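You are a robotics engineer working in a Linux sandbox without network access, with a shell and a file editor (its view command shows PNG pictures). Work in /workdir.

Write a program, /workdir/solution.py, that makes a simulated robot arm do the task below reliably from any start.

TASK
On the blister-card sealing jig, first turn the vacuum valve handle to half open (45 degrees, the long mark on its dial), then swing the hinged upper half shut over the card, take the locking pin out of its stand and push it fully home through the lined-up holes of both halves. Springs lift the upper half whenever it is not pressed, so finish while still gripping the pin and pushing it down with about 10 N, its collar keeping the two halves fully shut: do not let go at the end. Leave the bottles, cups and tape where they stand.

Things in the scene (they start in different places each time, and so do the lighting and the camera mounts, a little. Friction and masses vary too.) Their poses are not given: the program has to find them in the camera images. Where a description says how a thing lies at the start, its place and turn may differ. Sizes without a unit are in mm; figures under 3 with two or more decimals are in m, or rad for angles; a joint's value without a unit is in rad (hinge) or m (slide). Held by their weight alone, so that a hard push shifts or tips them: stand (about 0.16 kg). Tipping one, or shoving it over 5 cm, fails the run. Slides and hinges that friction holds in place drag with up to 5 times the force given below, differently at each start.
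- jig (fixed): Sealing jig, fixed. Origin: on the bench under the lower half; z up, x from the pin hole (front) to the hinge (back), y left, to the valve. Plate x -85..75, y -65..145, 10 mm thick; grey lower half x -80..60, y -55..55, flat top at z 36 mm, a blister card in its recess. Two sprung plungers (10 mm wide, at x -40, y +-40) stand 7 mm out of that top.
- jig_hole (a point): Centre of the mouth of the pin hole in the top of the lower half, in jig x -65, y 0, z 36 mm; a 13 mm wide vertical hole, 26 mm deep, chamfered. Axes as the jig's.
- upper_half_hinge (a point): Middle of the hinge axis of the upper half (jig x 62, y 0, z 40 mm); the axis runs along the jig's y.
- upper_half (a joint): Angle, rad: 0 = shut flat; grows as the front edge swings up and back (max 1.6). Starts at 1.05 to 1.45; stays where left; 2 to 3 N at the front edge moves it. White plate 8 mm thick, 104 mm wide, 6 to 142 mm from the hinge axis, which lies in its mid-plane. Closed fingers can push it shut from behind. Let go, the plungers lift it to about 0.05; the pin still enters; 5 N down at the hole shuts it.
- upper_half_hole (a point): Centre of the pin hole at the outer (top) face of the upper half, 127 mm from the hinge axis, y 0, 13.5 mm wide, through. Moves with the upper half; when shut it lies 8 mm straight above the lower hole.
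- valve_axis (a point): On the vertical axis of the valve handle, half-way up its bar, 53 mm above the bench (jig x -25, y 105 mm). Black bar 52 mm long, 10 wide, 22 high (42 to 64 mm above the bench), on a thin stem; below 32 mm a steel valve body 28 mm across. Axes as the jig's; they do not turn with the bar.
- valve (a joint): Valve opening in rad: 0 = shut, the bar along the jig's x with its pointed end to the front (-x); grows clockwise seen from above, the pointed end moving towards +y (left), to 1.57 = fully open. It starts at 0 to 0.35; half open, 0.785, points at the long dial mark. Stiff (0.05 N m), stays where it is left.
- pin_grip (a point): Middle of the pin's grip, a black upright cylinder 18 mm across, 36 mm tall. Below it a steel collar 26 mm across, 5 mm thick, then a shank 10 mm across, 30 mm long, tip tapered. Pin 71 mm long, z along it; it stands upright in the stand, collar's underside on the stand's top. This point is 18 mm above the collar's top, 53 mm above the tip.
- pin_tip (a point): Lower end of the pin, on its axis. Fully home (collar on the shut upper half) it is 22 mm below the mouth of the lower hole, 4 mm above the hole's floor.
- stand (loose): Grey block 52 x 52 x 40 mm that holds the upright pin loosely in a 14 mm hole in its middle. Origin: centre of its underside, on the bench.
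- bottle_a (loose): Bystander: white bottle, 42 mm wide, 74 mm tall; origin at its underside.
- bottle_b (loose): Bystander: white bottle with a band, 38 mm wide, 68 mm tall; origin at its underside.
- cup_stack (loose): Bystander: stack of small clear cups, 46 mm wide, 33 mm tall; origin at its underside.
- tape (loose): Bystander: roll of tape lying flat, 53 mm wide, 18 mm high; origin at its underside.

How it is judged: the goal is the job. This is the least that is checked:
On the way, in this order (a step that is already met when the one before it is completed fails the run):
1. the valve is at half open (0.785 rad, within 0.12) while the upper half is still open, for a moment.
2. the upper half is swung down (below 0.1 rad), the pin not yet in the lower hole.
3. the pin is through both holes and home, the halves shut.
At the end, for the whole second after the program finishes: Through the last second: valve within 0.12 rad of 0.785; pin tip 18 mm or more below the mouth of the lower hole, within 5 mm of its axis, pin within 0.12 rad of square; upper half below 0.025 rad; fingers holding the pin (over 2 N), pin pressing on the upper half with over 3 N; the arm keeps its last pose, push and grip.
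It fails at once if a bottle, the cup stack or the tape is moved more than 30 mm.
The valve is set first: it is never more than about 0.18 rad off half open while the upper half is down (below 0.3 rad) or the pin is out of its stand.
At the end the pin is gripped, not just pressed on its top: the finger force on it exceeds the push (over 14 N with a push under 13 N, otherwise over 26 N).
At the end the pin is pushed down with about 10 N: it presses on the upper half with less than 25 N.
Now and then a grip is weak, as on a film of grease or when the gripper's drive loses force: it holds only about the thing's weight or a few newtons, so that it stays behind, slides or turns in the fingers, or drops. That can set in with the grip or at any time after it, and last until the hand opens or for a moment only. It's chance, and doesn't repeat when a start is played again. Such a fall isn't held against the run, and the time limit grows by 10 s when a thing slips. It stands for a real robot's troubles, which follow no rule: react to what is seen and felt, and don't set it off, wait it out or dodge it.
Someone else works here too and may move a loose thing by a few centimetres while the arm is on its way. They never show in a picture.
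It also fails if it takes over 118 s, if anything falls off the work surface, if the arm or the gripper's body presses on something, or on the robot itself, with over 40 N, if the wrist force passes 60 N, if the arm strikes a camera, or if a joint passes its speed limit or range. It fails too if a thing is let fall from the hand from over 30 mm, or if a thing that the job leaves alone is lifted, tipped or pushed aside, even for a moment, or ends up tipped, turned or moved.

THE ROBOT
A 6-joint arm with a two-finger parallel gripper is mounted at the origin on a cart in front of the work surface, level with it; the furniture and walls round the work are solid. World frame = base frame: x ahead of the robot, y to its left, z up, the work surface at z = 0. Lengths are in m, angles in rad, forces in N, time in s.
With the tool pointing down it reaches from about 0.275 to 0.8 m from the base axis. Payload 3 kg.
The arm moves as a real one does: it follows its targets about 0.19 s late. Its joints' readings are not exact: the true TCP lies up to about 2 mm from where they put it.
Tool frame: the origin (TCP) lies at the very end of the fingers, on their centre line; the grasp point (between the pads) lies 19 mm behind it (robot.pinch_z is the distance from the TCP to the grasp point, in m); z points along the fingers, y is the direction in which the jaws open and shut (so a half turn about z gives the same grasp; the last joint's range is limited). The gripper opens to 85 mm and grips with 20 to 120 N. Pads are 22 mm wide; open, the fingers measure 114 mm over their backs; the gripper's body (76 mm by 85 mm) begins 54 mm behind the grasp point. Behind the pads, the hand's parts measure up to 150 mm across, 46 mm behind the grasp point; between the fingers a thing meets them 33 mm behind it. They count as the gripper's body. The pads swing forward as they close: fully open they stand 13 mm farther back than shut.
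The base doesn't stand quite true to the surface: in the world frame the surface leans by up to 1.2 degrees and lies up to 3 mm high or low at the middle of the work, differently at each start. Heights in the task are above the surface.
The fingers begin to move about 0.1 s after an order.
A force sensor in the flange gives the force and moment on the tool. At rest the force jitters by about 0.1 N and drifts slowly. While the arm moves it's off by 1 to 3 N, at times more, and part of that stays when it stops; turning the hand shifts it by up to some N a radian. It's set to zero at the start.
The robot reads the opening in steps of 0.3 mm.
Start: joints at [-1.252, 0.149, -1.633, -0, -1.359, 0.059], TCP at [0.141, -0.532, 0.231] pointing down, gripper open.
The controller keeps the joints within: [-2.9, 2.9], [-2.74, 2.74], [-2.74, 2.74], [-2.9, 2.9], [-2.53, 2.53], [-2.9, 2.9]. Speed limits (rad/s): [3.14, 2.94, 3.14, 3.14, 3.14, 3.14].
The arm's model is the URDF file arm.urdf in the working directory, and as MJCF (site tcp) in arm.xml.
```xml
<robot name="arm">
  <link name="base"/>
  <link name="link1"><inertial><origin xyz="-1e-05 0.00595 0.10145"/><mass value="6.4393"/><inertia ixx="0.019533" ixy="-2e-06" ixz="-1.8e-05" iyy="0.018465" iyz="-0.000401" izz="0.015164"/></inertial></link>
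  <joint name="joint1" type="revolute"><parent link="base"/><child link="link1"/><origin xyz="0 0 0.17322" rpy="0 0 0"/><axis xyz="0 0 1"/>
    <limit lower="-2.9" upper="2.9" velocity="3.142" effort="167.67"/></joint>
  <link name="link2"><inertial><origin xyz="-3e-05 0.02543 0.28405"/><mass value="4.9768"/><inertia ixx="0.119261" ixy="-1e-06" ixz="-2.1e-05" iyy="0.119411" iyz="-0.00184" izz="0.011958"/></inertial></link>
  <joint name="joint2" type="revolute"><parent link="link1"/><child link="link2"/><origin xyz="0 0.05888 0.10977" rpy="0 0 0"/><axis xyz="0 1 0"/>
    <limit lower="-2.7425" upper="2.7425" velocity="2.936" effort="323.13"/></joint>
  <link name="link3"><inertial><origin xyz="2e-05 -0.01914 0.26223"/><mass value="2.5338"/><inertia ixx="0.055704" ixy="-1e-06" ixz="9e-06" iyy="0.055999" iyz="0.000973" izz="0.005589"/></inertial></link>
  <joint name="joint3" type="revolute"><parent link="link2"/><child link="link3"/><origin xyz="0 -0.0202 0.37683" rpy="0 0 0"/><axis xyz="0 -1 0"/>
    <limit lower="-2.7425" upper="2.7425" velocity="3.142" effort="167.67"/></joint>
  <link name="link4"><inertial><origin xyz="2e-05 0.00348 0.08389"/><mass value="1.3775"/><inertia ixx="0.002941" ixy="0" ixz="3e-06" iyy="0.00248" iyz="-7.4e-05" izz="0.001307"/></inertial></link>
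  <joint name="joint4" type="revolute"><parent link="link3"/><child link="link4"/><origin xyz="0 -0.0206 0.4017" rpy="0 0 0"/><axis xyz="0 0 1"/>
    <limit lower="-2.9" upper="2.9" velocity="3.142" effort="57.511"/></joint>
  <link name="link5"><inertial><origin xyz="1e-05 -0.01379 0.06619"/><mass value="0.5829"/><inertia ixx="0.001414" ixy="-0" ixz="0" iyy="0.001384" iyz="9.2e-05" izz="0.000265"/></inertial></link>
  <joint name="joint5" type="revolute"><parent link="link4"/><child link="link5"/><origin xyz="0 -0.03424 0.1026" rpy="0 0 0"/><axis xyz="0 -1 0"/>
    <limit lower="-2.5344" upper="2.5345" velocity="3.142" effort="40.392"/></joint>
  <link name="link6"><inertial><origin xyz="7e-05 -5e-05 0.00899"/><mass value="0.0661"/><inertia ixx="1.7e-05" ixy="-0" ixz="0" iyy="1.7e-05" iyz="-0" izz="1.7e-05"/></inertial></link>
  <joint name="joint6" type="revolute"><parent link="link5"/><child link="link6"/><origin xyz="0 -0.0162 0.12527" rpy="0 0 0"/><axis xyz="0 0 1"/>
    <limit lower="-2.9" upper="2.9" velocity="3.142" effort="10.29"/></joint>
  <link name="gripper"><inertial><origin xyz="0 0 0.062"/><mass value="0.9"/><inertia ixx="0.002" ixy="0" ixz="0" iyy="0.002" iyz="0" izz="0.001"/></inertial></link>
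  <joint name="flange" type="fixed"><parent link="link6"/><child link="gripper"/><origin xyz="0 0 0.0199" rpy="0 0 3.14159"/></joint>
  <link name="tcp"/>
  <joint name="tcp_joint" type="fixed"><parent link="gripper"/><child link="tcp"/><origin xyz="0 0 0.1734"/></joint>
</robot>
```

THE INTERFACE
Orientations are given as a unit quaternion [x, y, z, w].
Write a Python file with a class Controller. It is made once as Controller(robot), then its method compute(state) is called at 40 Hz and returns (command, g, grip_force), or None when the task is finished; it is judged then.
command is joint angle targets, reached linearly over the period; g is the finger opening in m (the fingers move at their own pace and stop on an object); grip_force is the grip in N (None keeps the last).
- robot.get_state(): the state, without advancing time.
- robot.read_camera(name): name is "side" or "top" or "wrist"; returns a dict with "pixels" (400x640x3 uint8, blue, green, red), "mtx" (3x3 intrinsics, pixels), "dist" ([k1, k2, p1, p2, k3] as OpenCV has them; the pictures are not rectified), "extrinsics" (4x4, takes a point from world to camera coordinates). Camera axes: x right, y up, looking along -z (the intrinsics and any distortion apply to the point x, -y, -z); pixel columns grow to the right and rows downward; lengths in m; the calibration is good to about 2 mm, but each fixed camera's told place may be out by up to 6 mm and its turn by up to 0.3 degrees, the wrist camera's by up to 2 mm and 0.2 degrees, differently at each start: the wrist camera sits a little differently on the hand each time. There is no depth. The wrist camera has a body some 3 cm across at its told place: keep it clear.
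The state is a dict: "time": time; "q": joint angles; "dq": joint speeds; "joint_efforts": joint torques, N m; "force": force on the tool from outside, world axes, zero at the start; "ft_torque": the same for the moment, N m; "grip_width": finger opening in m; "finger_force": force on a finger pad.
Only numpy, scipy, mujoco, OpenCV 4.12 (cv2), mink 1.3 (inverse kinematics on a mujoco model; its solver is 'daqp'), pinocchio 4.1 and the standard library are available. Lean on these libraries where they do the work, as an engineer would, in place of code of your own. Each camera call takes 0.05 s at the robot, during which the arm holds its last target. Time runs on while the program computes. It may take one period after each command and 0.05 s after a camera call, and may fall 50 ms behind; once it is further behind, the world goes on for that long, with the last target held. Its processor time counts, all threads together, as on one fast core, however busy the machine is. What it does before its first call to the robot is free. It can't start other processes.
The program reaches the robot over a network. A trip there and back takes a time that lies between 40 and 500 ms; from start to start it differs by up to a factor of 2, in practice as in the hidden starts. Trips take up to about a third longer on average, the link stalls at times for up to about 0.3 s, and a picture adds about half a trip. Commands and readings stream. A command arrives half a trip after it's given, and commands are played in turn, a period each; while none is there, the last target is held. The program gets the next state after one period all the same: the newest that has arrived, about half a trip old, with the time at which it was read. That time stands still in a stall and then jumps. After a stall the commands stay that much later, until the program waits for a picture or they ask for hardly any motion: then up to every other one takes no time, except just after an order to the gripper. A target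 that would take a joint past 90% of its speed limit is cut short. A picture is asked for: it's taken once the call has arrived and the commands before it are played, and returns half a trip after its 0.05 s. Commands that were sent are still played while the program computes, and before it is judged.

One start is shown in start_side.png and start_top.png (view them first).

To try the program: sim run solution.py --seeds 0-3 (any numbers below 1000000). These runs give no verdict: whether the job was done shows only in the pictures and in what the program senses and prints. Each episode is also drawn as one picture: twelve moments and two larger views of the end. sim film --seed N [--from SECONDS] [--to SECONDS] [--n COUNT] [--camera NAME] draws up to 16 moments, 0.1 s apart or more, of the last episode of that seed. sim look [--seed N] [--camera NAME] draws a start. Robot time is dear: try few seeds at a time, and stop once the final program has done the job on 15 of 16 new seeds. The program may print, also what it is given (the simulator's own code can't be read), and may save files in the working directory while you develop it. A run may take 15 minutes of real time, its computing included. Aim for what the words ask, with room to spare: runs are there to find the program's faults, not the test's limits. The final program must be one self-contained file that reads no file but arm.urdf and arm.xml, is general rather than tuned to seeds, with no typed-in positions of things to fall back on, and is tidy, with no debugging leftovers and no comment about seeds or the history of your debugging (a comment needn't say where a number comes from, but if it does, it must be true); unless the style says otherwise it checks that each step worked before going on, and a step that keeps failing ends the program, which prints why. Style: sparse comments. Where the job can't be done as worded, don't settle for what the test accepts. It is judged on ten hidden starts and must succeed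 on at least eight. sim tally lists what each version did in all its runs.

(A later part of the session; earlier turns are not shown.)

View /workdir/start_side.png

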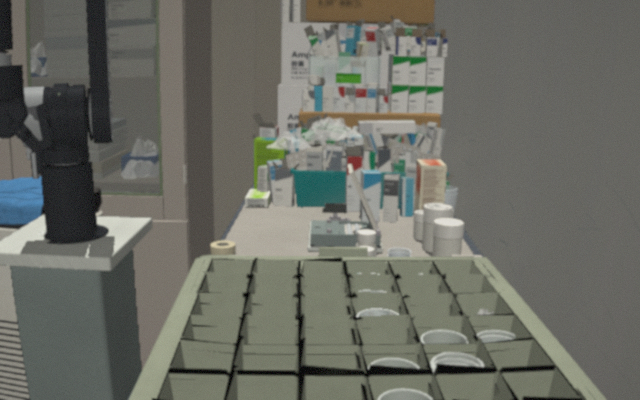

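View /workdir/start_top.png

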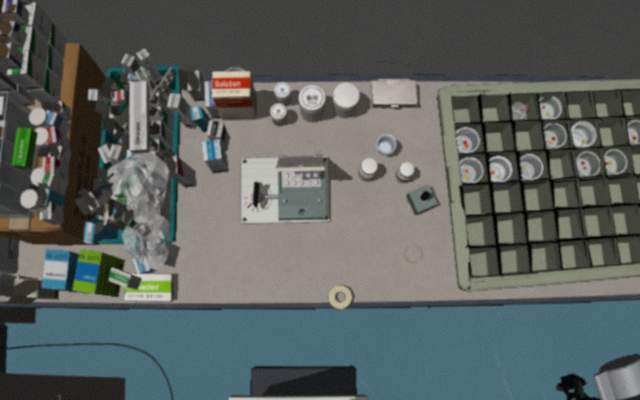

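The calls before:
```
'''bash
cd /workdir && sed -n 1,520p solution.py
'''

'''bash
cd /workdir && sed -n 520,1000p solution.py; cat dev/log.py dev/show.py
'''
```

```text
"""Blister-card jig: set the valve half open, shut the upper half (the lid), push the locking pin home."""
import itertools

import cv2
import mink
import mujoco
import numpy as np
from scipy.optimize import least_squares
from scipy.spatial.transform import Rotation

cv2.setNumThreads(1)

DT = 0.025
UP = np.array([0.0, 0.0, 1.0])
HALF_OPEN = np.pi / 4
LEAN = 0.33             # the wrist camera looks straight down
VALVE_LEAN = 0.28       # the wrist camera clears the open lid
GAP = 0.038             # opening for reaching round the bar or the pin
NARROW_GAP = 0.028      # the same for a lying pin, which may be close to other things
VALVE_GRIP, PIN_GRIP, PUSH = 20.0, 50.0, 10.0
PIN_REACH = 0.014       # fingertips below the middle of the pin's grip, just short of the collar
PIN_TIP = 0.053         # the tip below the middle of the grip
SHANK = 0.030           # the tip below the collar
CARRY = 0.040           # the carried tip's height over the shut lid, clear of the bottles
OVER_LID = 0.215        # fingertip height that clears the open lid
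LAST_TRY = 98.0         # s; later a new grip and push would run over time, but a slip allows 10 s more
AWAY = -5.0             # height at which a model is parked while the thing is elsewhere


def joints(name, hinges="xyz"):
    axes = {"x": "1 0 0", "y": "0 1 0", "z": "0 0 1"}
    return "".join([f'<joint name="{name}_{a}" type="slide" axis="{axes[a]}"/>' for a in axes]
                   + [f'<joint name="{name}_r{a}" axis="{axes[a]}"/>' for a in hinges])


def pin_geoms(name):
    """The grip is drawn short for its chamfer, the shank for its taper."""
    return f"""
      <geom name="{name}_grip" type="cylinder" size=".009 .017" pos="0 0 -.001"/>
      <geom name="{name}_collar" type="cylinder" size=".013 .0025" pos="0 0 -.0205"/>
      <geom name="{name}_shank" type="cylinder" size=".005 .0125" pos="0 0 -.0355"/>"""


def finger(name, side):
    return f"""
      <body name="{name}">{joints(name, "")}
        <geom name="{name}_pad" type="box" size=".0104 .0037 .018" pos="0 {side * .0036} -.0195"/>
        <geom name="{name}_back" type="box" size=".012 .005 .022" pos="0 {side * .012} -.036"/>
        <geom name="{name}_link" type="box" size=".016 .027 .015" pos="0 {side * .029} -.06"/>
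      </body>"""


def post(name):
    """A bystander, for clearance checks only: being invisible it hides nothing."""
    return f"""
  <body name="{name}">{joints(name, "")}
    <geom name="{name}" type="cylinder" size=".028 .04" pos="0 0 -.04" rgba="0 0 0 0"/>
  </body>"""


POSTS = [f"post{i}" for i in range(8)]
SCENE = f"""
<mujoco><compiler angle="radian" boundmass="1" boundinertia="1"/><worldbody>
  <body name="jig">{joints("jig")}
    <geom name="plate" type="box" size=".08 .105 .005" pos="-.005 .04 .005"/>
    <geom name="lower" type="box" size=".07 .055 .013" pos="-.01 0 .023"/>
    <geom name="hole" type="cylinder" size=".0075 .0001" pos="-.065 0 .036"/>
    <geom name="plunger_l" type="cylinder" size=".005 .0035" pos="-.04 .04 .0395"/>
    <geom name="plunger_r" type="cylinder" size=".005 .0035" pos="-.04 -.04 .0395"/>
    <geom name="screw_f" type="cylinder" size=".0053 .001" pos="-.077 .137 .011"/>
    <geom name="screw_b" type="cylinder" size=".0053 .001" pos=".067 .137 .011"/>
    <body name="lid" pos=".062 0 .04"><joint name="lid" axis="0 1 0"/>
      <geom name="lid" type="box" size=".068 .052 .004" pos="-.074 0 0"/>
      <geom name="lid_hole" type="cylinder" size=".00675 .0001" pos="-.127 0 .004"/>
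    </body>
    <body name="valve" pos="-.025 .105 .053"><joint name="valve" axis="0 0 -1"/>
      <geom name="bar" type="box" size=".026 .005 .011"/>
    </body>
  </body>
  <body name="stand">{joints("stand")}
    <geom name="stand" type="box" size=".026 .026 .02" pos="0 0 .02"/>
  </body>
  <body name="pin">{joints("pin", "")}{pin_geoms("pin")}</body>
  <body name="lying">{joints("lying", "zy")}<body euler="0 -1.5708 0">{pin_geoms("lying")}</body></body>
  {"".join(map(post, POSTS))}
  <body name="hand" mocap="true" pos="0 0 {AWAY}">
    <body name="mount">{joints("mount", "")}</body>
    {finger("left", 1)}{finger("right", -1)}
    <geom name="knuckles" type="box" size=".021 .075 .012" pos="0 0 -.075" rgba="0 0 0 0"/>
    <geom name="palm" type="box" size=".038 .043 .05" pos="0 0 -.123" rgba="0 0 0 0"/>
    <body name="held" quat="0 1 0 0">{joints("held", "y")}{pin_geoms("held")}</body>
  </body>
</worldbody></mujoco>"""

JIG = ["plate", "lower", "hole", "plunger_l", "plunger_r", "screw_f", "screw_b", "bar"]
LID = ["lid", "lid_hole"]
PIN, LYING, HELD = ([f"{n}_grip", f"{n}_collar", f"{n}_shank"] for n in ("pin", "lying", "held"))
FINGERS = [f"{side}_{part}" for part in ("pad", "back", "link") for side in ("left", "right")]
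BLACK = ("bar", "grip", "pad")
JIG_SPREAD = dict(jig_x=0.003, jig_y=0.003, jig_z=0.002, jig_rx=0.005, jig_ry=0.005, jig_rz=0.005)


class Failed(Exception):
    pass


def tool(yaw, lean=0.0):
    """Hand pointing down with the camera towards yaw; lean tips its top away from that side."""
    return Rotation.from_euler("ZY", [yaw, -lean]).as_matrix() @ np.diag([1.0, -1, -1])


def ease(u):
    return u ** 3 * (10 - 15 * u + 6 * u * u)


def wrap(angle):
    return (angle + np.pi) % (2 * np.pi) - np.pi


def sweep(**ranges):
    return [dict(zip(ranges, values)) for values in itertools.product(*ranges.values())]


def around(centre, half, step):
    n = round(half / step)
    return centre + step * np.arange(-n, n + 1)


class View:
    """One picture with its camera; hand pose and opening are given for the wrist camera."""

    def __init__(self, shot, hand=None, width=0.0):
        self.mtx, self.dist = np.array(shot["mtx"], float), np.array(shot["dist"], float)
        self.pose = np.linalg.inv(shot["extrinsics"]) @ np.diag([1.0, -1, -1, 1])
        self.hand, self.width = hand, width
        self.image = cv2.GaussianBlur(shot["pixels"].astype(np.float32), (0, 0), 0.7)
        self.size = np.array(self.image.shape[1::-1])
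        log = cv2.GaussianBlur(np.log(self.image + 20), (0, 0), 1.0)
        gx, gy = (cv2.Sobel(log, -1, *d, scale=1 / 8) for d in ((1, 0), (0, 1)))
        xx, yy, xy = ((a * b).mean(2) for a, b in ((gx, gx), (gy, gy), (gx, gy)))
        energy = xx + yy + 0.025 ** 2
        darkness = -np.log(self.image.max(2) + 15)
        darkness -= np.median(darkness[::4, ::4])
        # The edge direction is a doubled-angle vector that saturates with contrast.
        self.field = np.dstack([(xx - yy) / energy, 2 * xy / energy, darkness]).astype(np.float32)

    def sample(self, uv):
        return cv2.remap(self.image, uv.astype(np.float32), None, cv2.INTER_LINEAR,
                         borderMode=cv2.BORDER_REPLICATE)


class Scene:
    """The known shapes as a MuJoCo model whose joints are fitted to the edges in pictures."""

    def __init__(self):
        self.m = mujoco.MjModel.from_xml_string(SCENE)
        self.d = mujoco.MjData(self.m)
        self.set(**{f"{body}_z": AWAY for body in ("stand", "pin", "lying", "held", *POSTS)})

    def __getitem__(self, joint):
        return float(self.d.joint(joint).qpos[0])

    def set(self, **values):
        for name, value in values.items():
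            self.d.joint(name).qpos[0] = value
        mujoco.mj_kinematics(self.m, self.d)

    def put(self, body, p):
        self.set(**{f"{body}_{a}": v for a, v in zip("xyz", p)})

    def put_stand(self, p):
        self.put("stand", p)
        self.put("pin", self.point("stand", 0, 0, 0.063))

    def frame(self, body):
        b = self.d.body(body)
        return b.xpos.copy(), b.xmat.reshape(3, 3).copy()

    def point(self, body, *local):
        p, R = self.frame(body)
        return p + R @ local

    def bench(self, p):
        origin, R = self.frame("jig")
        return np.r_[p[:2], origin[2] - R[:2, 2] @ (p[:2] - origin[:2])]

    def put_hand(self, p, R, width):
        self.d.mocap_pos[0] = p
        mujoco.mju_mat2Quat(self.d.mocap_quat[0], R.ravel())
        back = -0.013 * (width / 0.085) ** 2
        self.set(left_y=width / 2, right_y=-width / 2, left_z=back, right_z=back)

    def clearance(self, p, R):
        """Least distance, up to 2 cm, from the opened hand at that pose to the things on the bench."""
        self.put_hand(p, R, NARROW_GAP)
        pairs = itertools.product([*FINGERS, "knuckles", "palm"], ["plate", "lower", "lid", "bar", "stand", *POSTS])
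        # An exact zero is what MuJoCo returns for some pairs of boxes that are well apart.
        return min(mujoco.mj_geomDistance(self.m, self.d, self.m.geom(a).id, self.m.geom(b).id, 0.02, None) or 0.02
                   for a, b in pairs)

    def mark_bystanders(self, view):
        """Stand a post on each round thing in the picture: low on the wide tape, else as tall as a bottle."""
        grey = cv2.GaussianBlur(cv2.cvtColor(view.image, cv2.COLOR_BGR2GRAY), (0, 0), 0.7).astype(np.uint8)
        found = cv2.HoughCircles(grey, cv2.HOUGH_GRADIENT_ALT, 1.5, 25, param1=120, param2=0.75,
                                 minRadius=15, maxRadius=38)
        tops = []
        for u, v, r in [] if found is None else found[0]:
            low = self.unproject(view, (u, v), 0.02)
            wide = np.linalg.norm(self.unproject(view, (u + r, v), 0.02) - low) > 0.0245
            top = low if wide else self.unproject(view, (u, v), 0.075)
            distances = [np.linalg.norm((top - self.frame(body)[0])[:2]) for body in ("lying", "stand", "jig")]
            if np.all(distances > np.array([0.03, 0.04, 0.07])):
                tops.append((distances[0], *top))
        tops = [top[1:] for top in sorted(tops)] + [AWAY * UP] * len(POSTS)
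        for name, top in zip(POSTS, tops):
            self.put(name, top)

    def camera(self, view):
        """Put the hand where it was for this view; return the camera's corrected place and its turn."""
        p, R = view.hand or (AWAY * UP, np.eye(3))
        self.put_hand(p, R, view.width)
        shift = self.frame("mount")[0] - p if view.hand else 0
        return view.pose[:3, 3] + shift, view.pose[:3, :3]

    def project(self, view, points):
        eye, R = self.camera(view)
        local = np.atleast_2d(points - eye) @ R
        return cv2.projectPoints(local, np.zeros(3), np.zeros(3), view.mtx, view.dist)[0][:, 0]

    def unproject(self, view, uv, z):
        eye, R = self.camera(view)
        xy = cv2.undistortPoints(np.array(uv, float).reshape(1, 1, 2), view.mtx, view.dist).ravel()
        ray = R @ [*xy, 1]
        return eye + ray * (z - eye[2]) / ray[2]

    def pixels(self, view, ids, local):
        self.camera(view)
        turns = self.d.geom_xmat[ids].reshape(-1, 3, 3)
        points = self.d.geom_xpos[ids] + np.einsum("nij,nj->ni", turns, local)
        return self.project(view, points), points

    def geom_edges(self, gid, eye, step):
        """Points and tangents along a geom's edges, in its own frame; of a black one only the silhouette."""
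        size, axes = self.m.geom_size[gid], np.eye(3)
        eye = (eye - self.d.geom_xpos[gid]) @ self.d.geom_xmat[gid].reshape(3, 3)
        edges = []

        def line(centre, along, half, *faces):
            s = np.arange(step / 2, half - step / 3, step)
            edges.append(np.broadcast_arrays(centre + np.r_[-s, s][:, None] * along, along, *faces))

        if self.m.geom_type[gid] == mujoco.mjtGeom.mjGEOM_BOX:
            for k, a, b in itertools.product(range(3), (1, -1), (1, -1)):
                faces = a * axes[k - 1], b * axes[k - 2]
                line(sum(faces) * size, axes[k], size[k], *faces)
        else:
            r, h = size[:2]
            a = np.linspace(0, 2 * np.pi, max(12, int(3 * np.pi * r / step)), endpoint=False)
            out = np.c_[np.cos(a), np.sin(a), 0 * a]
            for cap in (axes[2], -axes[2]) if h > 0.002 else (axes[2],):
                edges.append(np.broadcast_arrays(r * out + h * cap, np.cross(cap, out), out, cap))
            if h > 0.005 and np.hypot(*eye[:2]) > 2 * r:
                for side in (1, -1):
                    a = np.arctan2(eye[1], eye[0]) + side * np.arccos(r / np.hypot(*eye[:2]))
                    line(r * np.array([np.cos(a), np.sin(a), 0]), axes[2], h, eye, -eye)
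        points, tangents, *faces = (np.vstack(part) for part in zip(*edges))
        first, second = (((eye - points) * face).sum(1) > 0 for face in faces)
        keep = first ^ second if self.m.geom(gid).name.endswith(BLACK) else first | second
        return points[keep], tangents[keep]

    def outline(self, view, geoms, step):
        """Visible edge points of the geoms: geom ids, local points, pixels and normals in the picture."""
        eye, _ = self.camera(view)
        gids = [self.m.geom(g).id for g in geoms]
        edges = [self.geom_edges(g, eye, step) for g in gids]
        ids = np.repeat(gids, [len(p) for p, _ in edges])
        local, tangents = (np.vstack(part) for part in zip(*edges))
        uv, points = self.pixels(view, ids, local)
        along = self.pixels(view, ids, local + 1e-3 * tangents)[0] - uv
        length = np.linalg.norm(along, axis=1) + 1e-9
        hit = np.zeros(1, np.int32)
        reach = np.array([mujoco.mj_ray(self.m, self.d, eye, p - eye, None, 1, -1, hit) for p in points])
        keep = ((reach < 0) | (reach > 0.997)) & (length > 0.3 * np.median(length))
        keep &= np.all((uv > 4) & (uv < view.size - 5), axis=1)
        normals = along[:, ::-1] * [1, -1] / length[:, None]
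        return ids[keep], local[keep], uv[keep], normals[keep]

    def silhouette(self, view, geom, step=0.002):
        gid = self.m.geom(geom).id
        local, _ = self.geom_edges(gid, self.camera(view)[0], step)
        uv, _ = self.pixels(view, np.full(len(local), gid), local)
        return cv2.convexHull(np.round(uv).astype(np.int32))

    def search(self, view, geoms, variants, radius, bodies=(), step=0.003):
        """Slide the outline of each variant over the picture, keep the best and return its score."""
        field = view.field.copy()
        for geom in FINGERS + ["bar"] * (geoms == LYING) if view.hand else ():
            cv2.fillConvexPoly(field, self.silhouette(view, geom), 0)
        best = -np.inf, {}, np.zeros(2)
        for variant in variants:
            self.set(**variant)
            _, _, uv, n = self.outline(view, geoms, step)
            if len(uv) < 10:
                continue
            uv = np.round(uv).astype(int)
            low, high = uv.min(0) - 4, uv.max(0) + 5
            template = np.zeros((*(high - low)[::-1], 3), np.float32)
            template[uv[:, 1] - low[1], uv[:, 0] - low[0], :2] = np.c_[n[:, 0] ** 2 - n[:, 1] ** 2, 2 * n.prod(1)]
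            template /= template.any(2).sum() + 10
            for geom in geoms:
                if geom.endswith(BLACK) or geom == "stand":
                    mask = np.zeros(template.shape[:2], np.uint8)
                    cv2.fillConvexPoly(mask, self.silhouette(view, geom) - low.astype(np.int32), 1)
                    rim = cv2.dilate(mask, None, iterations=4) - cv2.dilate(mask, None)
                    template[..., 2] += 0.4 * (mask / (mask.sum() + 1) - rim / (rim.sum() + 1))
            first, last = np.maximum(low - radius, 0), high + radius
            scores = cv2.matchTemplate(field[first[1]:last[1], first[0]:last[0]], template, cv2.TM_CCORR)
            _, score, _, at = cv2.minMaxLoc(scores)
            if score > best[0]:
                best = score, variant, first + at - low
        score, variant, shift = best
        self.set(**variant)
        p = self.d.geom(geoms[0]).xpos.copy()
        for body in bodies:
            move = self.unproject(view, self.project(view, p)[0] + shift, p[2]) - p
            self.put(body, self.frame(body)[0] + move)
        return score

    def match(self, view, geoms, reach, step):
        """Pair each outline point with the nearest clear edge across it."""
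        ids, local, uv, n = self.outline(view, geoms, step)
        if len(ids) < 10:
            return None
        s = np.arange(-reach - 1, reach + 1.01, 0.5)
        line = uv[:, None] + s[:, None] * n[:, None]
        along = (n[:, ::-1] * [1, -1])[:, None]
        profile = np.mean([view.sample(line + k * along) for k in (-1.5, 0, 1.5)], axis=0)
        slope = np.linalg.norm(profile[:, 2:] - profile[:, :-2], axis=2)
        contrast = (slope / (np.linalg.norm(profile[:, 1:-1], axis=2) + 30))[:, 1:-1]
        a, b, c = slope[:, :-2], slope[:, 1:-1], slope[:, 2:]
        strength = contrast / (contrast + 0.04) * ((b >= a) & (b > c))
        k = np.argmax(strength * np.exp(-0.5 * (s[2:-2] / reach) ** 2), axis=1)
        a, b, c, strength = (x[np.arange(len(k)), k] for x in (a, b, c, strength))
        offset = s[2:-2][k] + 0.25 * (a - c) / np.minimum(a - 2 * b + c, -1e-6)
        weight = np.clip(2 * strength - 0.4, 0, 1)
        return ids, local, uv + np.where(weight > 0, offset, 0)[:, None] * n, n, weight

    def fit(self, views, geoms, spread, reaches=(5, 3, 2), step=0.002):
        """Refine the joints named in spread (their prior deviations); return the share of edges found."""
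        sigma = np.array(list(spread.values()))
        start, x = np.array([self[name] for name in spread]), np.zeros(len(spread))

        def errors(x):
            self.set(**dict(zip(spread, start + x * sigma)))
            return np.concatenate([((self.pixels(view, ids, local)[0] - uv) * n).sum(1)
                                   for view, (ids, local, uv, n, _) in pairs])

        def residuals(x):
            e = errors(x) * 4 / reach
            return np.r_[weight * np.sign(e) * np.sqrt(np.log1p(e * e)), 2 * x]

        for reach in reaches:
            pairs = [(view, m) for view in views if (m := self.match(view, geoms, reach, step))]
            if not pairs:
                return 0.0
            weight = np.concatenate([m[4] for _, m in pairs])
            x = least_squares(residuals, x, max_nfev=6, ftol=1e-3).x
            error = errors(x)
        return float(np.mean((np.abs(error) < 1) & (weight > 0)))


class Arm:
    """Motion, fingers and wrist pictures. The generators yield once per control period."""

    def __init__(self, robot):
        self.robot = robot
        model = mujoco.MjModel.from_xml_path("arm.xml")
        self.config = mink.Configuration(model)
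        self.task = mink.FrameTask("tcp", "site", 1.0, 0.3)
        self.limits = [mink.ConfigurationLimit(model)]
        self.opening, self.grip = 0.085, VALVE_GRIP
        self.state = self.q = self.p = self.R = self.mount = None

    def fk(self, q):
        self.config.update(q)
        pose = self.config.get_transform_frame_to_world("tcp", "site")
        return pose.translation(), pose.rotation().as_matrix()

    def ik(self, p, R, seed=None):
        self.config.update(self.q if seed is None else seed)
        self.task.set_target(mink.SE3.from_rotation_and_translation(mink.SO3.from_matrix(R), p))
        for _ in range(60):
            step = mink.solve_ik(self.config, [self.task], 1.0, "daqp", 1e-7, limits=self.limits)
            self.config.integrate_inplace(step, min(1.0, 0.2 / (np.abs(step).max() + 1e-9)))
            if np.linalg.norm(self.task.compute_error(self.config)) < 2e-5:
                return self.config.q.copy()
        raise Failed(f"the arm cannot reach {np.round(p, 3)}")

    def aim(self, p, R):
        self.q, self.p, self.R = self.ik(p, R), p, R

    def wait(self, seconds):
        for _ in range(round(seconds / DT)):
            yield

    def settle(self):
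        for i in range(60):
            stopped = i > 36 and np.abs(self.state["dq"]).max() < 0.01
            if stopped or np.abs(self.state["q"] - self.q).max() < 0.0012:
                return
            yield

    def tare(self):
        yield from self.settle()
        forces = []
        for _ in range(10):
            yield
            forces.append(self.state["force"])
        return np.mean(forces, axis=0)

    def swing(self, goal):
        start = self.q
        n = int(max(0.8, 1.3 * np.abs(goal - start).max()) / DT)
        for i in range(n):
            self.q = start + ease((i + 1) / n) * (goal - start)
            yield
        self.p, self.R = self.fk(goal)

    def follow(self, path, seconds, limit=25.0):
        """Run along path(0..1). Stop and return False on a force over the limit."""
        knots = [self.q]
        for u in np.linspace(0.125, 1, 8):
            knots.append(self.ik(*path(u), knots[-1]))
        tare = self.state["force"]
        n = int(max(seconds, 8 * np.abs(np.diff(knots, axis=0)).max()) / DT)
        for i in range(n):
            if np.linalg.norm(self.state["force"] - tare) > limit:
                return False
            self.aim(*path(ease((i + 1) / n)))
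            yield
        return True

    def try_move(self, p, R=None, speed=0.18, limit=25.0):
        p0, R0 = self.p, self.R
        turn = Rotation.from_matrix((R0 if R is None else R) @ R0.T).as_rotvec()
        seconds = max(np.linalg.norm(p - p0) / speed, np.linalg.norm(turn) / 0.8) + 0.3
        return (yield from self.follow(
            lambda u: (p0 + u * (p - p0), Rotation.from_rotvec(u * turn).as_matrix() @ R0), seconds, limit))

    def move(self, p, R=None, speed=0.18, limit=25.0):
        if not (yield from self.try_move(p, R, speed, limit)):
            raise Failed("the hand met something on its way")

    def rise(self, z, speed=0.18):
        if z > self.p[2]:
            yield from self.move(np.r_[self.p[:2], z], speed=speed, limit=40.0)

    def fingers(self, opening, grip):
        """Order an opening and wait until the fingers have reached it or stopped on something."""
        self.opening, self.grip = opening, grip
        start, seen = self.state["time"], {}
        while self.state["time"] < start + 2.5:
            yield
            now, width = self.state["time"], self.state["grip_width"]
            seen[now] = width
            recent = [w for t, w in seen.items() if t > now - 0.15]
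            stopped = len(recent) > 3 and np.ptp(recent) < 0.0005
            if abs(width - opening) < 0.002 or stopped and (now > start + 1.3 or width < seen[min(seen)] - 0.003):
                return

    def look(self):
        yield from self.settle()
        shot = self.robot.read_camera("wrist")
        self.state = self.robot.get_state()
        if self.mount is None:
            p, R = self.fk(self.state["q"])
            self.mount = shot["extrinsics"] @ np.block([[R, p[:, None]], [np.eye(4)[3]]])
        hand = np.linalg.inv(shot["extrinsics"]) @ self.mount
        return View(shot, (hand[:3, 3], hand[:3, :3]), self.state["grip_width"])


class Controller(Arm):
    def __init__(self, robot):
        super().__init__(robot)
        self.scene = Scene()
        self.stand_guesses = []     # places from the top picture, until the wrist camera has seen the stand
        self.shut_z = None          # felt height of the shut lid's top at the hole
        self.zero = None            # force reading with the pin touching nothing
        self.steps = self.run()

    def compute(self, state):
        self.state = state
        try:
            next(self.steps)
        except StopIteration:
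            return None
        except Failed as why:
            self.say(f"stopped: {why}")
            return None
        return self.q, self.opening, self.grip

    def say(self, text):
        print(f"{self.state['time']:5.1f} s  {text}")

    def jig(self, x, y, z):
        return self.scene.point("jig", x, y, z)

    def run(self):
        self.q = self.state["q"].copy()
        self.p, self.R = self.fk(self.q)
        yield from self.survey()
        yield from self.set_valve()
        yield from self.shut_lid()
        yield from self.lock()

    # Finding the jig

    def rough_survey(self):
        sc = self.scene
        top = View(self.robot.read_camera("top"))
```

```text
        top = View(self.robot.read_camera("top"))
        sc.put("jig", sc.unproject(top, top.size / 2, 0.0))
        sc.set(lid=1.25, valve=0.17)
        sc.search(top, JIG, sweep(jig_rz=around(0, 0.8, 0.05)), 170, ["jig"], 0.004)
        jig = sc.search(top, JIG, sweep(jig_rz=around(sc["jig_rz"], 0.06, 0.02)), 8, ["jig"], 0.004)
        stands = []
        for spot in itertools.product(around(0.54, 0.18, 0.18), around(0, 0.36, 0.18)):     # tiles over the reach
            sc.put_stand([*spot, 0])
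            score = sc.search(top, ["stand", "pin_grip"], sweep(stand_rz=np.arange(0, 1.57, 0.13)), 42,
                              ["stand", "pin"], 0.002)
            p = sc.frame("stand")[0]
            if 0.275 < np.hypot(*p[:2]) < 0.8 and np.linalg.norm(p - self.jig(0, 0.04, 0)) > 0.11:
                stands.append((score, *p))
        self.stand_guesses = [p for score, *p in sorted(stands, reverse=True)[:4] if score > 0.5]
        sc.put_stand(AWAY * UP)
        return jig > 0.5 and bool(self.stand_guesses)

    def survey(self):
        sc = self.scene
        if not any(self.rough_survey() for _ in range(3)):
            raise Failed("the top camera does not show the jig and the stand")
        yield from self.rise(self.p[2] + 0.08)
        for shift in (0.0, -0.02, 0.02):
            above = self.jig(-0.07 + shift, 0.05 + shift, OVER_LID + 0.01)
            yield from self.swing(self.ik(above, tool(sc["jig_rz"], LEAN)))
            view = yield from self.look()
            sc.set(mount_x=0, mount_y=0, mount_z=0)
            pads = sc.fit([view], FINGERS[:2], dict(mount_x=0.002, mount_y=0.002, mount_z=0.002), (8, 5, 3, 2), 0.001)
            sc.search(view, JIG, sweep(jig_rz=around(sc["jig_rz"], 0.06, 0.015)), 30, ["jig"])
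            sc.search(view, ["lid"], sweep(lid=np.arange(0.9, 1.6, 0.02)), 1)
            sc.search(view, ["bar"], sweep(valve=np.arange(-0.1, 1.6, 0.05)), 2)
            spread = dict(JIG_SPREAD, jig_z=0.004, jig_rx=0.012, jig_ry=0.012, jig_rz=0.05, lid=0.05, valve=0.1)
            if min(pads, sc.fit([view], JIG + ["lid"], spread, step=0.003)) > 0.5:
                self.say(f"jig at {np.round(self.jig(0, 0, 0), 3)}, valve {sc['valve']:.2f}, lid {sc['lid']:.2f}")
                return
        raise Failed("the jig or the fingers could not be measured in the wrist picture")

    def measure_jig(self, view, geoms, joint, values):
        """Find one of the jig's joints among the values and refine the jig's pose from close by."""
        sc = self.scene
        before = sc.d.qpos.copy()
        sc.search(view, geoms, sweep(**{joint: values}), 3)
        if sc.fit([view], sorted({*JIG, *geoms}), {**JIG_SPREAD, "valve": 0.03, joint: 0.05}) > 0.5:
            return True
        sc.set(**{name: before[sc.m.joint(name).qposadr[0]] for name in (*JIG_SPREAD, "valve", "lid")})
        return False

    def read_joint(self, geoms, joint, values):
        for _ in range(3):
            if self.measure_jig((yield from self.look()), geoms, joint, values):
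                return self.scene[joint]
            yield from self.rise(self.p[2] + 0.025)
        raise Failed(f"the {joint} could not be measured in the wrist picture")

    # The valve

    def valve_pose(self, angle, lift=0.0):
        """Poses differ by a turn of the last joint only: the others stick and would strain the stem."""
        roll = np.arctan(np.tan(angle - HALF_OPEN) / np.cos(VALVE_LEAN))
        R = self.scene.frame("jig")[1] @ tool(-HALF_OPEN, VALVE_LEAN) @ Rotation.from_euler("z", roll).as_matrix()
        return self.jig(-0.025, 0.105, 0.056 + lift) + 0.009 * R[:, 2], R

    def set_valve(self):
        angles = np.arange(-0.1, 1.6, 0.05)
        self.opening = GAP
        yield from self.move(*self.valve_pose(self.scene["valve"], 0.15))
        yield from self.move(*self.valve_pose(self.scene["valve"], 0.04))
        angle = yield from self.read_joint(["bar"], "valve", angles)
        for _ in range(4):
            yield from self.move(*self.valve_pose(angle, 0.03))
            yield from self.move(*self.valve_pose(angle), speed=0.04)
            yield from self.settle()
            yield from self.fingers(0.0, VALVE_GRIP)
            if 0.006 < self.state["grip_width"] < 0.018:
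                turn = HALF_OPEN - angle
                yield from self.follow(lambda u: self.valve_pose(angle + u * turn), 1.0 + 2.0 * abs(turn), 35)
                yield from self.settle()
            yield from self.fingers(GAP, VALVE_GRIP)
            yield from self.rise(self.p[2] + 0.04, 0.07)
            angle = yield from self.read_joint(["bar"], "valve", angles)
            self.say(f"valve at {angle:.3f} rad")
            if abs(angle - HALF_OPEN) < 0.04:
                return
        raise Failed("the valve does not turn to half open")

    # The lid

    def lid_pose(self, angle):
        """The front edge of the shut fingertips on the lid's back, 116 mm from the hinge."""
        c, s = np.cos(angle), np.sin(angle)
        edge = np.array([0.062 - 0.116 * c + 0.004 * s, 0, 0.04 + 0.116 * s + 0.004 * c])
        return self.jig(*edge + [0.011, 0, 0]), self.scene.frame("jig")[1] @ tool(0)

    def shut_lid(self):
        start = 1.56
        for _ in range(3):
            clear = min(OVER_LID, 0.075 + 0.145 * np.sin(start))
            p, R = self.lid_pose(start)
            yield from self.rise(clear)
            self.opening = 0.0
            yield from self.move(np.r_[p[:2], max(clear, self.p[2])], R)
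            yield from self.move(p, R, 0.08)
            tare = yield from self.tare()
            sweep_time = 1.5 + 1.8 * start
            if not (yield from self.follow(lambda u: self.lid_pose(start + u * (0.05 - start)), sweep_time, 35)):
                raise Failed("something blocks the lid")
            felt = yield from self.feel_stop(tare)
            yield from self.rise(self.p[2] + 0.015, 0.02)
            self.opening = GAP
            yield from self.move(np.r_[self.jig(-0.065, 0, 0)[:2], self.p[2] + 0.045], tool(0))
            angle = yield from self.read_joint(LID, "lid", np.r_[0:0.2:0.01, 0.2:1.0:0.03])
            self.say("lid shut" if felt else f"lid still at {angle:.2f} rad")
            if abs(self.scene["valve"] - HALF_OPEN) > 0.08:
                raise Failed("the valve has moved off half open")
            if felt and angle < 0.12:
                return
            start = angle + 0.13
        raise Failed("the lid does not shut")

    def feel_stop(self, tare):
        """Press the lid on against its springs until it goes no further, and note how high its top is then."""
        seen = []
        while self.p[2] > self.jig(-0.043, 0, 0.036)[2]:
            z, force = self.fk(self.state["q"])[0][2], (self.state["force"] - tare)[2]
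            seen.append((z, force))
            before = np.median([f for h, f in seen if z + 0.0005 < h < z + 0.003] or [20.0])
            if force > max(12.0, before + 6.0) or force > 30:
                self.shut_z = z + self.jig(-0.065, 0, 0)[2] - self.jig(-0.043, 0, 0)[2]
                return abs(self.shut_z - self.jig(-0.065, 0, 0.044)[2]) < 0.005
            self.aim(self.p - 0.002 * DT * UP, self.R)
            yield
        return False

    # The pin

    def lock(self):
        self.scene.put_stand(self.stand_guesses.pop(0))
        take = self.take_from_stand
        for _ in range(8):
            entered = yield from take()
            if entered and self.sound_grip() and (yield from self.press()):
                return
            if self.state["time"] > LAST_TRY + (0 if self.sound_grip() else 10):
                raise Failed("there is no time left for another try")
            if entered and self.holding():
                self.say("letting go of the pin in the hole to grip it anew")
                yield from self.let_go()
                take = self.take_in_hole
            else:
                yield from self.let_go()
                take = yield from self.find_pin()
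        raise Failed("the pin keeps getting away")

    def holding(self):
        return 0.013 < self.state["grip_width"] < 0.022

    def sound_grip(self):
        square = abs(self.scene["held_ry"]) < 0.08 and abs(self.scene["held_z"] - PIN_REACH) < 0.006
        return self.holding() and square and self.state["finger_force"] > 0.7 * PIN_GRIP

    def close_on(self, body, tilt=0.0):
        """Close the fingers on the pin and move its model into the hand; True if the grip is firm."""
        sc = self.scene
        self.zero = yield from self.tare()
        yield from self.fingers(0.0, PIN_GRIP)
        yield from self.wait(0.4)
        x, _, z = (sc.frame(body)[0] - self.p) @ self.R
        sc.set(held_x=x, held_y=0, held_z=-z, held_ry=tilt, pin_z=AWAY, lying_z=AWAY)
        return self.holding() and self.state["finger_force"] > 0.7 * PIN_GRIP

    def let_go(self):
        yield from self.settle()
        yield from self.fingers(GAP, PIN_GRIP)
        self.scene.set(held_z=AWAY)
        yield from self.move(self.p - 0.02 * self.R[:, 2], speed=0.04)

    def see_in_stand(self, view, radius):
        sc = self.scene
        sc.set(stand_rx=sc["jig_rx"], stand_ry=sc["jig_ry"])
        before, turn = sc.bench(sc.frame("stand")[0]), sc["stand_rz"]
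        sc.put_stand(before)
        sc.search(view, ["stand"] + PIN, sweep(stand_rz=np.arange(0, 1.57, 0.06)), radius, ["stand", "pin"], 0.002)
        if sc.fit([view], ["stand"], dict(stand_x=0.004, stand_y=0.004, stand_z=0.004, stand_rz=0.05)) > 0.6:
            self.stand_guesses = []
            return self.see_upright(view, sc.point("stand", 0, 0, 0.063))
        sc.put("stand", before)
        sc.set(stand_rz=turn, pin_z=AWAY)
        return False

    def see_in_hole(self, view):
        return self.see_upright(view, self.in_hole())

    def lid_lift(self):
        """How far the springs hold the lid up at the hole."""
        return np.clip(self.scene.point("lid", -0.127, 0, 0.004)[2] - self.shut_z, 0, 0.008)

    def in_hole(self):
        return np.r_[self.jig(-0.065, 0, 0.06)[:2], self.shut_z + self.lid_lift() + PIN_TIP - SHANK]

    def see_upright(self, view, p):
        sc = self.scene
        sc.put("pin", p)
        score = sc.search(view, PIN, [{}], 10, ["pin"], 0.0015)
        share = sc.fit([view], PIN, dict(pin_x=0.002, pin_y=0.002, pin_z=0.0005), step=0.0015)
        if score > 0.5 and share > 0.45:
            return True
        sc.set(pin_z=AWAY)
        return False

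    def take_from_stand(self):
        sc = self.scene
        self.opening = GAP
        yield from self.move(np.r_[sc["stand_x"] + 0.005, sc["stand_y"], 0.23], tool(0))
        if not self.see_in_stand((yield from self.look()), 100):
            return False
        for _ in range(4):
            yield from self.move(sc.point("stand", 0, 0, 0.091))
            if not self.see_in_stand((yield from self.look()), 120):
                return False
            pin = sc.frame("pin")[0]
            if np.linalg.norm((pin - self.p)[:2]) > 0.005:
                self.say("the stand has been moved")
                continue
            yield from self.move(pin - PIN_REACH * UP, speed=0.05)
            if (yield from self.close_on("pin")):
                yield from self.rise(self.p[2] + 0.034, 0.04)
                return (yield from self.insert())
            self.say("no firm grip on the pin in the stand")
            yield from self.let_go()
        return False

    def take_in_hole(self):
        sc = self.scene
        self.opening = GAP
        yield from self.rise(0.1)
        yield from self.move(self.jig(-0.065, 0, 0.105), tool(0))
        view = yield from self.look()
        sc.put("pin", self.in_hole())
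        self.measure_jig(view, LID, "lid", np.arange(0, 0.1, 0.01))
        if not self.see_in_hole(view):
            return False
        yield from self.move(sc.frame("pin")[0] - PIN_REACH * UP, speed=0.05)
        if (yield from self.close_on("pin")):
            yield from self.rise(self.p[2] + 0.012, 0.012)      # a run-up, so that the push builds smoothly
            yield from self.settle()
        return True

    def tip_offset(self):
        sc = self.scene
        tilt = sc["held_ry"]
        return np.array([sc["held_x"] - PIN_TIP * np.sin(tilt), -sc["held_y"], PIN_TIP * np.cos(tilt) - sc["held_z"]])

    def tip_height(self, q):
        """The held pin's tip over the top of the shut lid."""
        p, R = self.fk(q)
        return (p + R @ self.tip_offset())[2] - self.shut_z

    def hole_pose(self, height, aside=0.0):
        """The hand's pose with the held pin square over the hole, its tip that high over the shut lid."""
        tilt = self.scene["held_ry"]
        R = self.scene.frame("jig")[1] @ tool(-self.scene["jig_rz"], tilt if abs(tilt) > 0.06 else 0.0)
        x, y, _ = self.jig(-0.065, 0, 0.044 + height)
        return [x + aside, y, self.shut_z + height] - R @ self.tip_offset(), R

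    def see_held(self, view):
        """Measure how the pin sits in the fingers. Its tilt shows poorly, so it is searched last."""
        sc = self.scene
        expected = {name: sc[name] for name in ("held_x", "held_y", "held_z", "held_ry")}
        slides = sc["held_z"] + np.arange(-0.03, 0.005, 0.002)
        for turn in (0.0, 0.8):
            sc.search(view, HELD, sweep(held_z=slides, held_ry=around(sc["held_ry"], turn, 0.1)), 1, step=0.002)
            spread = dict(held_x=0.001, held_y=0.0005, held_z=0.002, held_ry=0.005 + 0.1 * turn)
            if sc.fit([view], HELD, spread, (8, 4, 2), 0.001) > 0.4:
                return
            sc.set(**expected)

    def insert(self, upright=True):
        """Carry the pin to the jig and lower it through the holes until its collar is nearly down.

        A slanted pin's pose is known better from the grasp than from a picture.
        """
        yield from self.rise(self.p[2] + CARRY - self.tip_height(self.q))
        if not self.holding():
            return False
        yield from self.move(*self.hole_pose(CARRY))
        for aside in (0.0, 0.004, -0.004, 0.008, -0.008):
            if upright:
                view = yield from self.look()
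                if not self.holding():
                    return False
                self.see_held(view)
                self.measure_jig(view, LID, "lid", np.arange(0, 0.1, 0.01))
            start = self.lid_lift() + 0.006
            yield from self.move(*self.hole_pose(start, aside), speed=0.04)
            self.zero = yield from self.tare()
            for height in np.arange(start, start - SHANK - 0.002, -0.007 * DT):
                force = self.state["force"] - self.zero
                if not self.holding():
                    return False
                if force[2] > (4.5 if height > -0.016 else 9) or np.linalg.norm(force) > 15:
                    break
                self.aim(*self.hole_pose(height, aside))
                yield
            else:
                return True
            if self.tip_height(self.state["q"]) < -0.014:
                return True
            self.say("the pin caught at the hole")
            yield from self.rise(self.p[2] + 0.02 - self.tip_height(self.q), 0.04)
        raise Failed("the pin does not enter the holes")

    def press(self):
        """Creep down to the push. It is reached from above only, as the joints stick when they reverse."""
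        seen, resting = [], 0.0
        while resting < 1.5:
            force, gap = self.state["force"] - self.zero, self.tip_height(self.state["q"]) + SHANK
            push = force[2]
            if not self.sound_grip() or gap < -0.003 or self.tip_height(self.q) + SHANK < -0.008:
                self.say("the grip gave way under the push")
                return False
            seen.append((gap, push))
            springs = np.median([f for g, f in seen if gap + 0.0005 < g < gap + 0.002] or [0.0])
            enough = max(PUSH - 1.2, springs + 1.2) if gap < 0.004 else 14.0
            resting = resting + DT if push > enough - 0.6 * (resting > 0) else 0.0
            if not resting:
                speed = 0.003 if gap > 0.0038 and push < 7 else 0.0005
                sideways = np.clip(1e-4 * (force[:2] - np.clip(force[:2], -2, 2)), -0.3 * speed, 0.3 * speed)
                self.aim(self.p + DT * np.r_[sideways, -speed], self.R)
            yield
        self.say(f"collar {1000 * gap:+.1f} mm from home, push {push:.1f} N, "
                 f"side load {np.hypot(*force[:2]):.1f} N, grip {self.state['finger_force']:.0f} N")
        return gap < 0.004 and abs(push - PUSH) < 4

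    # A pin that got away

    def find_pin(self):
        """Look down on the work and return the routine that takes the pin from where it is."""
        sc = self.scene
        self.say("looking for the pin")
        self.opening = 0.085
        yield from self.rise(0.13)
        for shift in (0.0, -0.09, 0.12):
            middle = sc.bench(sc.frame("stand")[0] + [shift, 0, 0])
            if not self.stand_guesses:
                middle = (middle + self.jig(-0.065, 0, 0) + [shift, 0, 0]) / 2
            yield from self.move(middle + [-0.05, 0, 0.3], tool(0, LEAN))
            view = yield from self.look()
            if self.see_in_stand(view, 90):
                return self.take_from_stand
            if self.stand_guesses:
                sc.put_stand(self.stand_guesses.pop(0))
                return self.take_from_stand
            if self.see_in_hole(view):
                return self.take_in_hole
            sc.put("lying", middle + 0.014 * UP)
            if self.see_lying(view, 220):
                sc.mark_bystanders(view)
                return self.take_lying
            sc.set(lying_z=AWAY)
        raise Failed("the pin is nowhere to be seen")

    def see_lying(self, view, radius):
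        sc = self.scene
        sc.search(view, LYING, sweep(lying_ry=[0.05], lying_rz=around(0, 3.1, 0.15)), radius, ["lying"], 0.002)
        turns = np.r_[around(sc["lying_rz"], 0.15, 0.05), around(sc["lying_rz"] + np.pi, 0.15, 0.05)]
        return sc.search(view, LYING, sweep(lying_ry=[-0.11, 0.28], lying_rz=turns), 12, ["lying"], 0.002) > 0.6

    def measure_lying(self):
        """Two pictures from either side give the lying pin's place and height."""
        sc = self.scene
        self.opening = 0.085
        yield from self.rise(0.13)
        centre, views, rays = sc.frame("lying")[0], [], []
        for side in (0.04, -0.04):
            yield from self.move(np.r_[centre[:2] + [-0.045, side], 0.14], tool(0, LEAN))
            views.append((yield from self.look()))
            if not self.see_lying(views[-1], 70):
                return False
            eye = sc.camera(views[-1])[0]
            rays.append((eye, sc.frame("lying")[0] - eye))
        (eye, ray), (other_eye, other_ray) = rays
        along = np.linalg.lstsq(np.c_[ray, -other_ray], other_eye - eye)[0]
        sc.put("lying", eye + along[0] * ray)
        spread = dict(lying_x=0.004, lying_y=0.004, lying_z=0.006, lying_rz=0.1, lying_ry=0.05)
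        share = sc.fit(views, LYING, spread, (7, 4, 2), 0.0015)
        grip = sc.frame("lying")[0]
        sc.set(lying_z=max(grip[2], sc.bench(grip)[2] + 0.011))
        self.opening = NARROW_GAP
        return share > 0.4

    def slant_pose(self, grip, yaw):
        """A grasp leaning over the pin's head, so that leaning as far the other way stands the pin up."""
        lean = min(0.8, 0.8 - self.scene["lying_ry"])
        return grip + 0.006 * np.array([np.cos(yaw), np.sin(yaw), 0]), tool(yaw, lean)

    def slant_room(self, grip, yaw):
        """Clearance for that grasp; nil if the wrist would be near straight or lean out over unsurveyed ground."""
        sc = self.scene
        off = abs(wrap(yaw - np.arctan2(grip[1], grip[0])))
        low, high = sorted((sc["stand_y"], sc.point("valve", 0, 0, 0)[1]))
        low, high = min(low, grip[1]), max(high, grip[1])
        if not (0.5 < off < 1.9 and low <= grip[1] - 0.13 * np.sin(yaw) <= high):
            return 0.0
        return sc.clearance(*self.slant_pose(grip, yaw))

    def lay_on_lid(self):
        """Pick the pin straight up and lay it on the lid, where there is room for the slanted grasp."""
        sc = self.scene
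        grip, yaw = sc.frame("lying")[0], sc["lying_rz"]
        hand = wrap(2 * yaw) / 2
        pick = grip + [0.002 * np.cos(yaw), 0.002 * np.sin(yaw), -0.006]
        if sc.clearance(pick, tool(hand)) < 0.001:
            raise Failed("the pin lies where the fingers cannot get round it")
        spot = sc.point("lid", -0.085, -0.012, 0.004) + (0.011 + 0.025 * max(0.0, sc["lying_ry"])) * UP
        new_hand = wrap(hand - yaw + np.arctan2(spot[1], spot[0]) + 0.9)
        place = spot + tool(new_hand) @ tool(hand).T @ (pick - grip)
        yield from self.move(np.r_[pick[:2], 0.11], tool(hand))
        yield from self.move(pick + 0.02 * UP, speed=0.1)
        yield from self.move(pick, speed=0.03)
        if not (yield from self.close_on("lying", np.pi / 2)):
            return False
        yield from self.rise(0.09, 0.1)
        seed = self.q + (hand - new_hand) * np.eye(6)[5]
        yield from self.swing(self.ik(np.r_[place[:2], 0.09], tool(new_hand), seed))
        yield from self.move(place + 0.008 * UP, speed=0.06)
        yield from self.try_move(place, speed=0.01, limit=6)
        if not self.holding():
            return False
        yield from self.let_go()
        sc.put("lying", spot)
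        return True

    def take_lying(self):
        sc = self.scene
        for _ in range(3):
            if not (yield from self.measure_lying()):
                return False
            grip, yaw = sc.frame("lying")[0], wrap(sc["lying_rz"])
            self.say(f"the pin lies at {np.round(grip, 3)}, pointing {yaw:.2f} rad")
            if self.slant_room(grip, yaw) > 0.003:
                p, R = self.slant_pose(grip, yaw)
                tilt = sc["lying_ry"] + np.arccos(-R[2, 2]) - np.pi / 2
                yield from self.move(p + 0.1 * UP, R)
                yield from self.move(p + 0.02 * UP, speed=0.1)
                yield from self.move(p, speed=0.03)
                if not (yield from self.close_on("lying", tilt)):
                    return False
                yield from self.rise(0.13, 0.1)
                yield from self.move(self.p, tool(0))
                return (yield from self.insert(upright=False))
            if not (yield from self.lay_on_lid()):
                return False
        raise Failed("the pin does not come to lie so that it can be stood up")


import pickle, os, time as _time
np.set_printoptions(precision=4, suppress=True, linewidth=170, legacy='1.25')
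_C = Controller
CUT = 200
class _R:
    def __init__(s, r, c): s.r, s.c, s.n = r, c, -1; s.pinch_z = r.pinch_z
    def get_state(s): return s.r.get_state()
    def read_camera(s, n):
        c = s.r.read_camera(n); s.n += 1; s.c.dump('shots', dict(c, name=n, st=s.r.get_state())); return c
class Controller(_C):
    def dump(s, k, v): pickle.dump((k, v), s.file); s.file.flush()
    def __init__(s, robot):
        name = f"data/r_{int(_time.time())%100000}_{os.getpid()}.pkl"; print(name); s.file = open(name, 'wb')
        super().__init__(_R(robot, s))
        f, g = s.scene.fit, s.scene.search
        def fit(views, geoms, *a, **k):
            r = f(views, geoms, *a, **k); s.dump('fits', ('fit', s.robot.n, geoms, r, s.scene.d.qpos.copy())); s.dump('mount', s.mount); return r
        def search(view, geoms, *a, **k):
            r = g(view, geoms, *a, **k); s.dump('fits', ('search', s.robot.n, geoms, r, s.scene.d.qpos.copy())); return r
        s.scene.fit, s.scene.search = fit, search
    def compute(s, st):
        try: r = super().compute(st)
        except Exception:
            import traceback; print(traceback.format_exc()); r = None
        s.dump('rows', (st, s.q.copy(), s.opening))
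        return None if st['time'] > CUT else r
from util import *
import importlib
vis=importlib.import_module(sys.argv[3] if len(sys.argv)>3 else 'vis') if False else None
try:
    sys.path.insert(0,'/workdir'); from solution import *
except ImportError: from vis import *
def load(f):
    d=dict(shots=[],fits=[],rows=[]);h=open(f,'rb')
    while True:
        try: k,v=pickle.load(h)
        except Exception: return d
        if k=='mount': d[k]=v
        else: d[k].append(v)
def scores(f):
    d=load(f);print(' '.join(f"{k[0]}{n}:{g[0][:7]}={r:.2f}" for k,n,g,r,_ in d['fits'] if n>0))
def view(d,k):
    c=d['shots'][k]
    if c['name']!='wrist': return View(c)
    h=np.linalg.inv(c['extrinsics'])@d['mount']
    return View(c,(h[:3,3],h[:3,:3]),c['st']['grip_width'])
def overlays(f,name='m.png',first=0):
    d=load(f);sc=Scene();ims=[]
    for kind,k,geoms,r,q in d['fits']:
        if kind!='fit' or k<first: continue
        sc.d.qpos[:]=q;small=not any(g in geoms for g in('plate','left_pad'))
        im=draw(sc,view(d,k),geoms,2.2 if small else 1.,(480,400),.002)
        cv2.putText(im,f"{d['shots'][k]['st']['time']:.1f} {geoms[0]} {r:.2f}",(5,20),0,.6,(0,255,255),2);ims.append(im)
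    sheet(ims,4,name)
def trace(f,t0,t1,every=8):
    d=load(f);f0=None
    for st,q,g in [r for r in d['rows'] if t0<=r[0]['time']<=t1][::every]:
        if f0 is None:f0=st['force']
        print(f"{st['time']:.2f}",np.round(fk(q)[0]*1000,1),np.round(fk(st['q'])[0]*1000,1),np.round(st['force']-f0,1),np.round(st['ft_torque'],2),f"{st['grip_width']*1000:.1f} {st['finger_force']:.1f}")
if __name__=='__main__':
    if len(sys.argv)<=3: overlays(sys.argv[1],first=int(sys.argv[2]) if len(sys.argv)>2 else 0)
    else: trace(sys.argv[1],*map(float,sys.argv[2:4]),*map(int,sys.argv[4:]))
```

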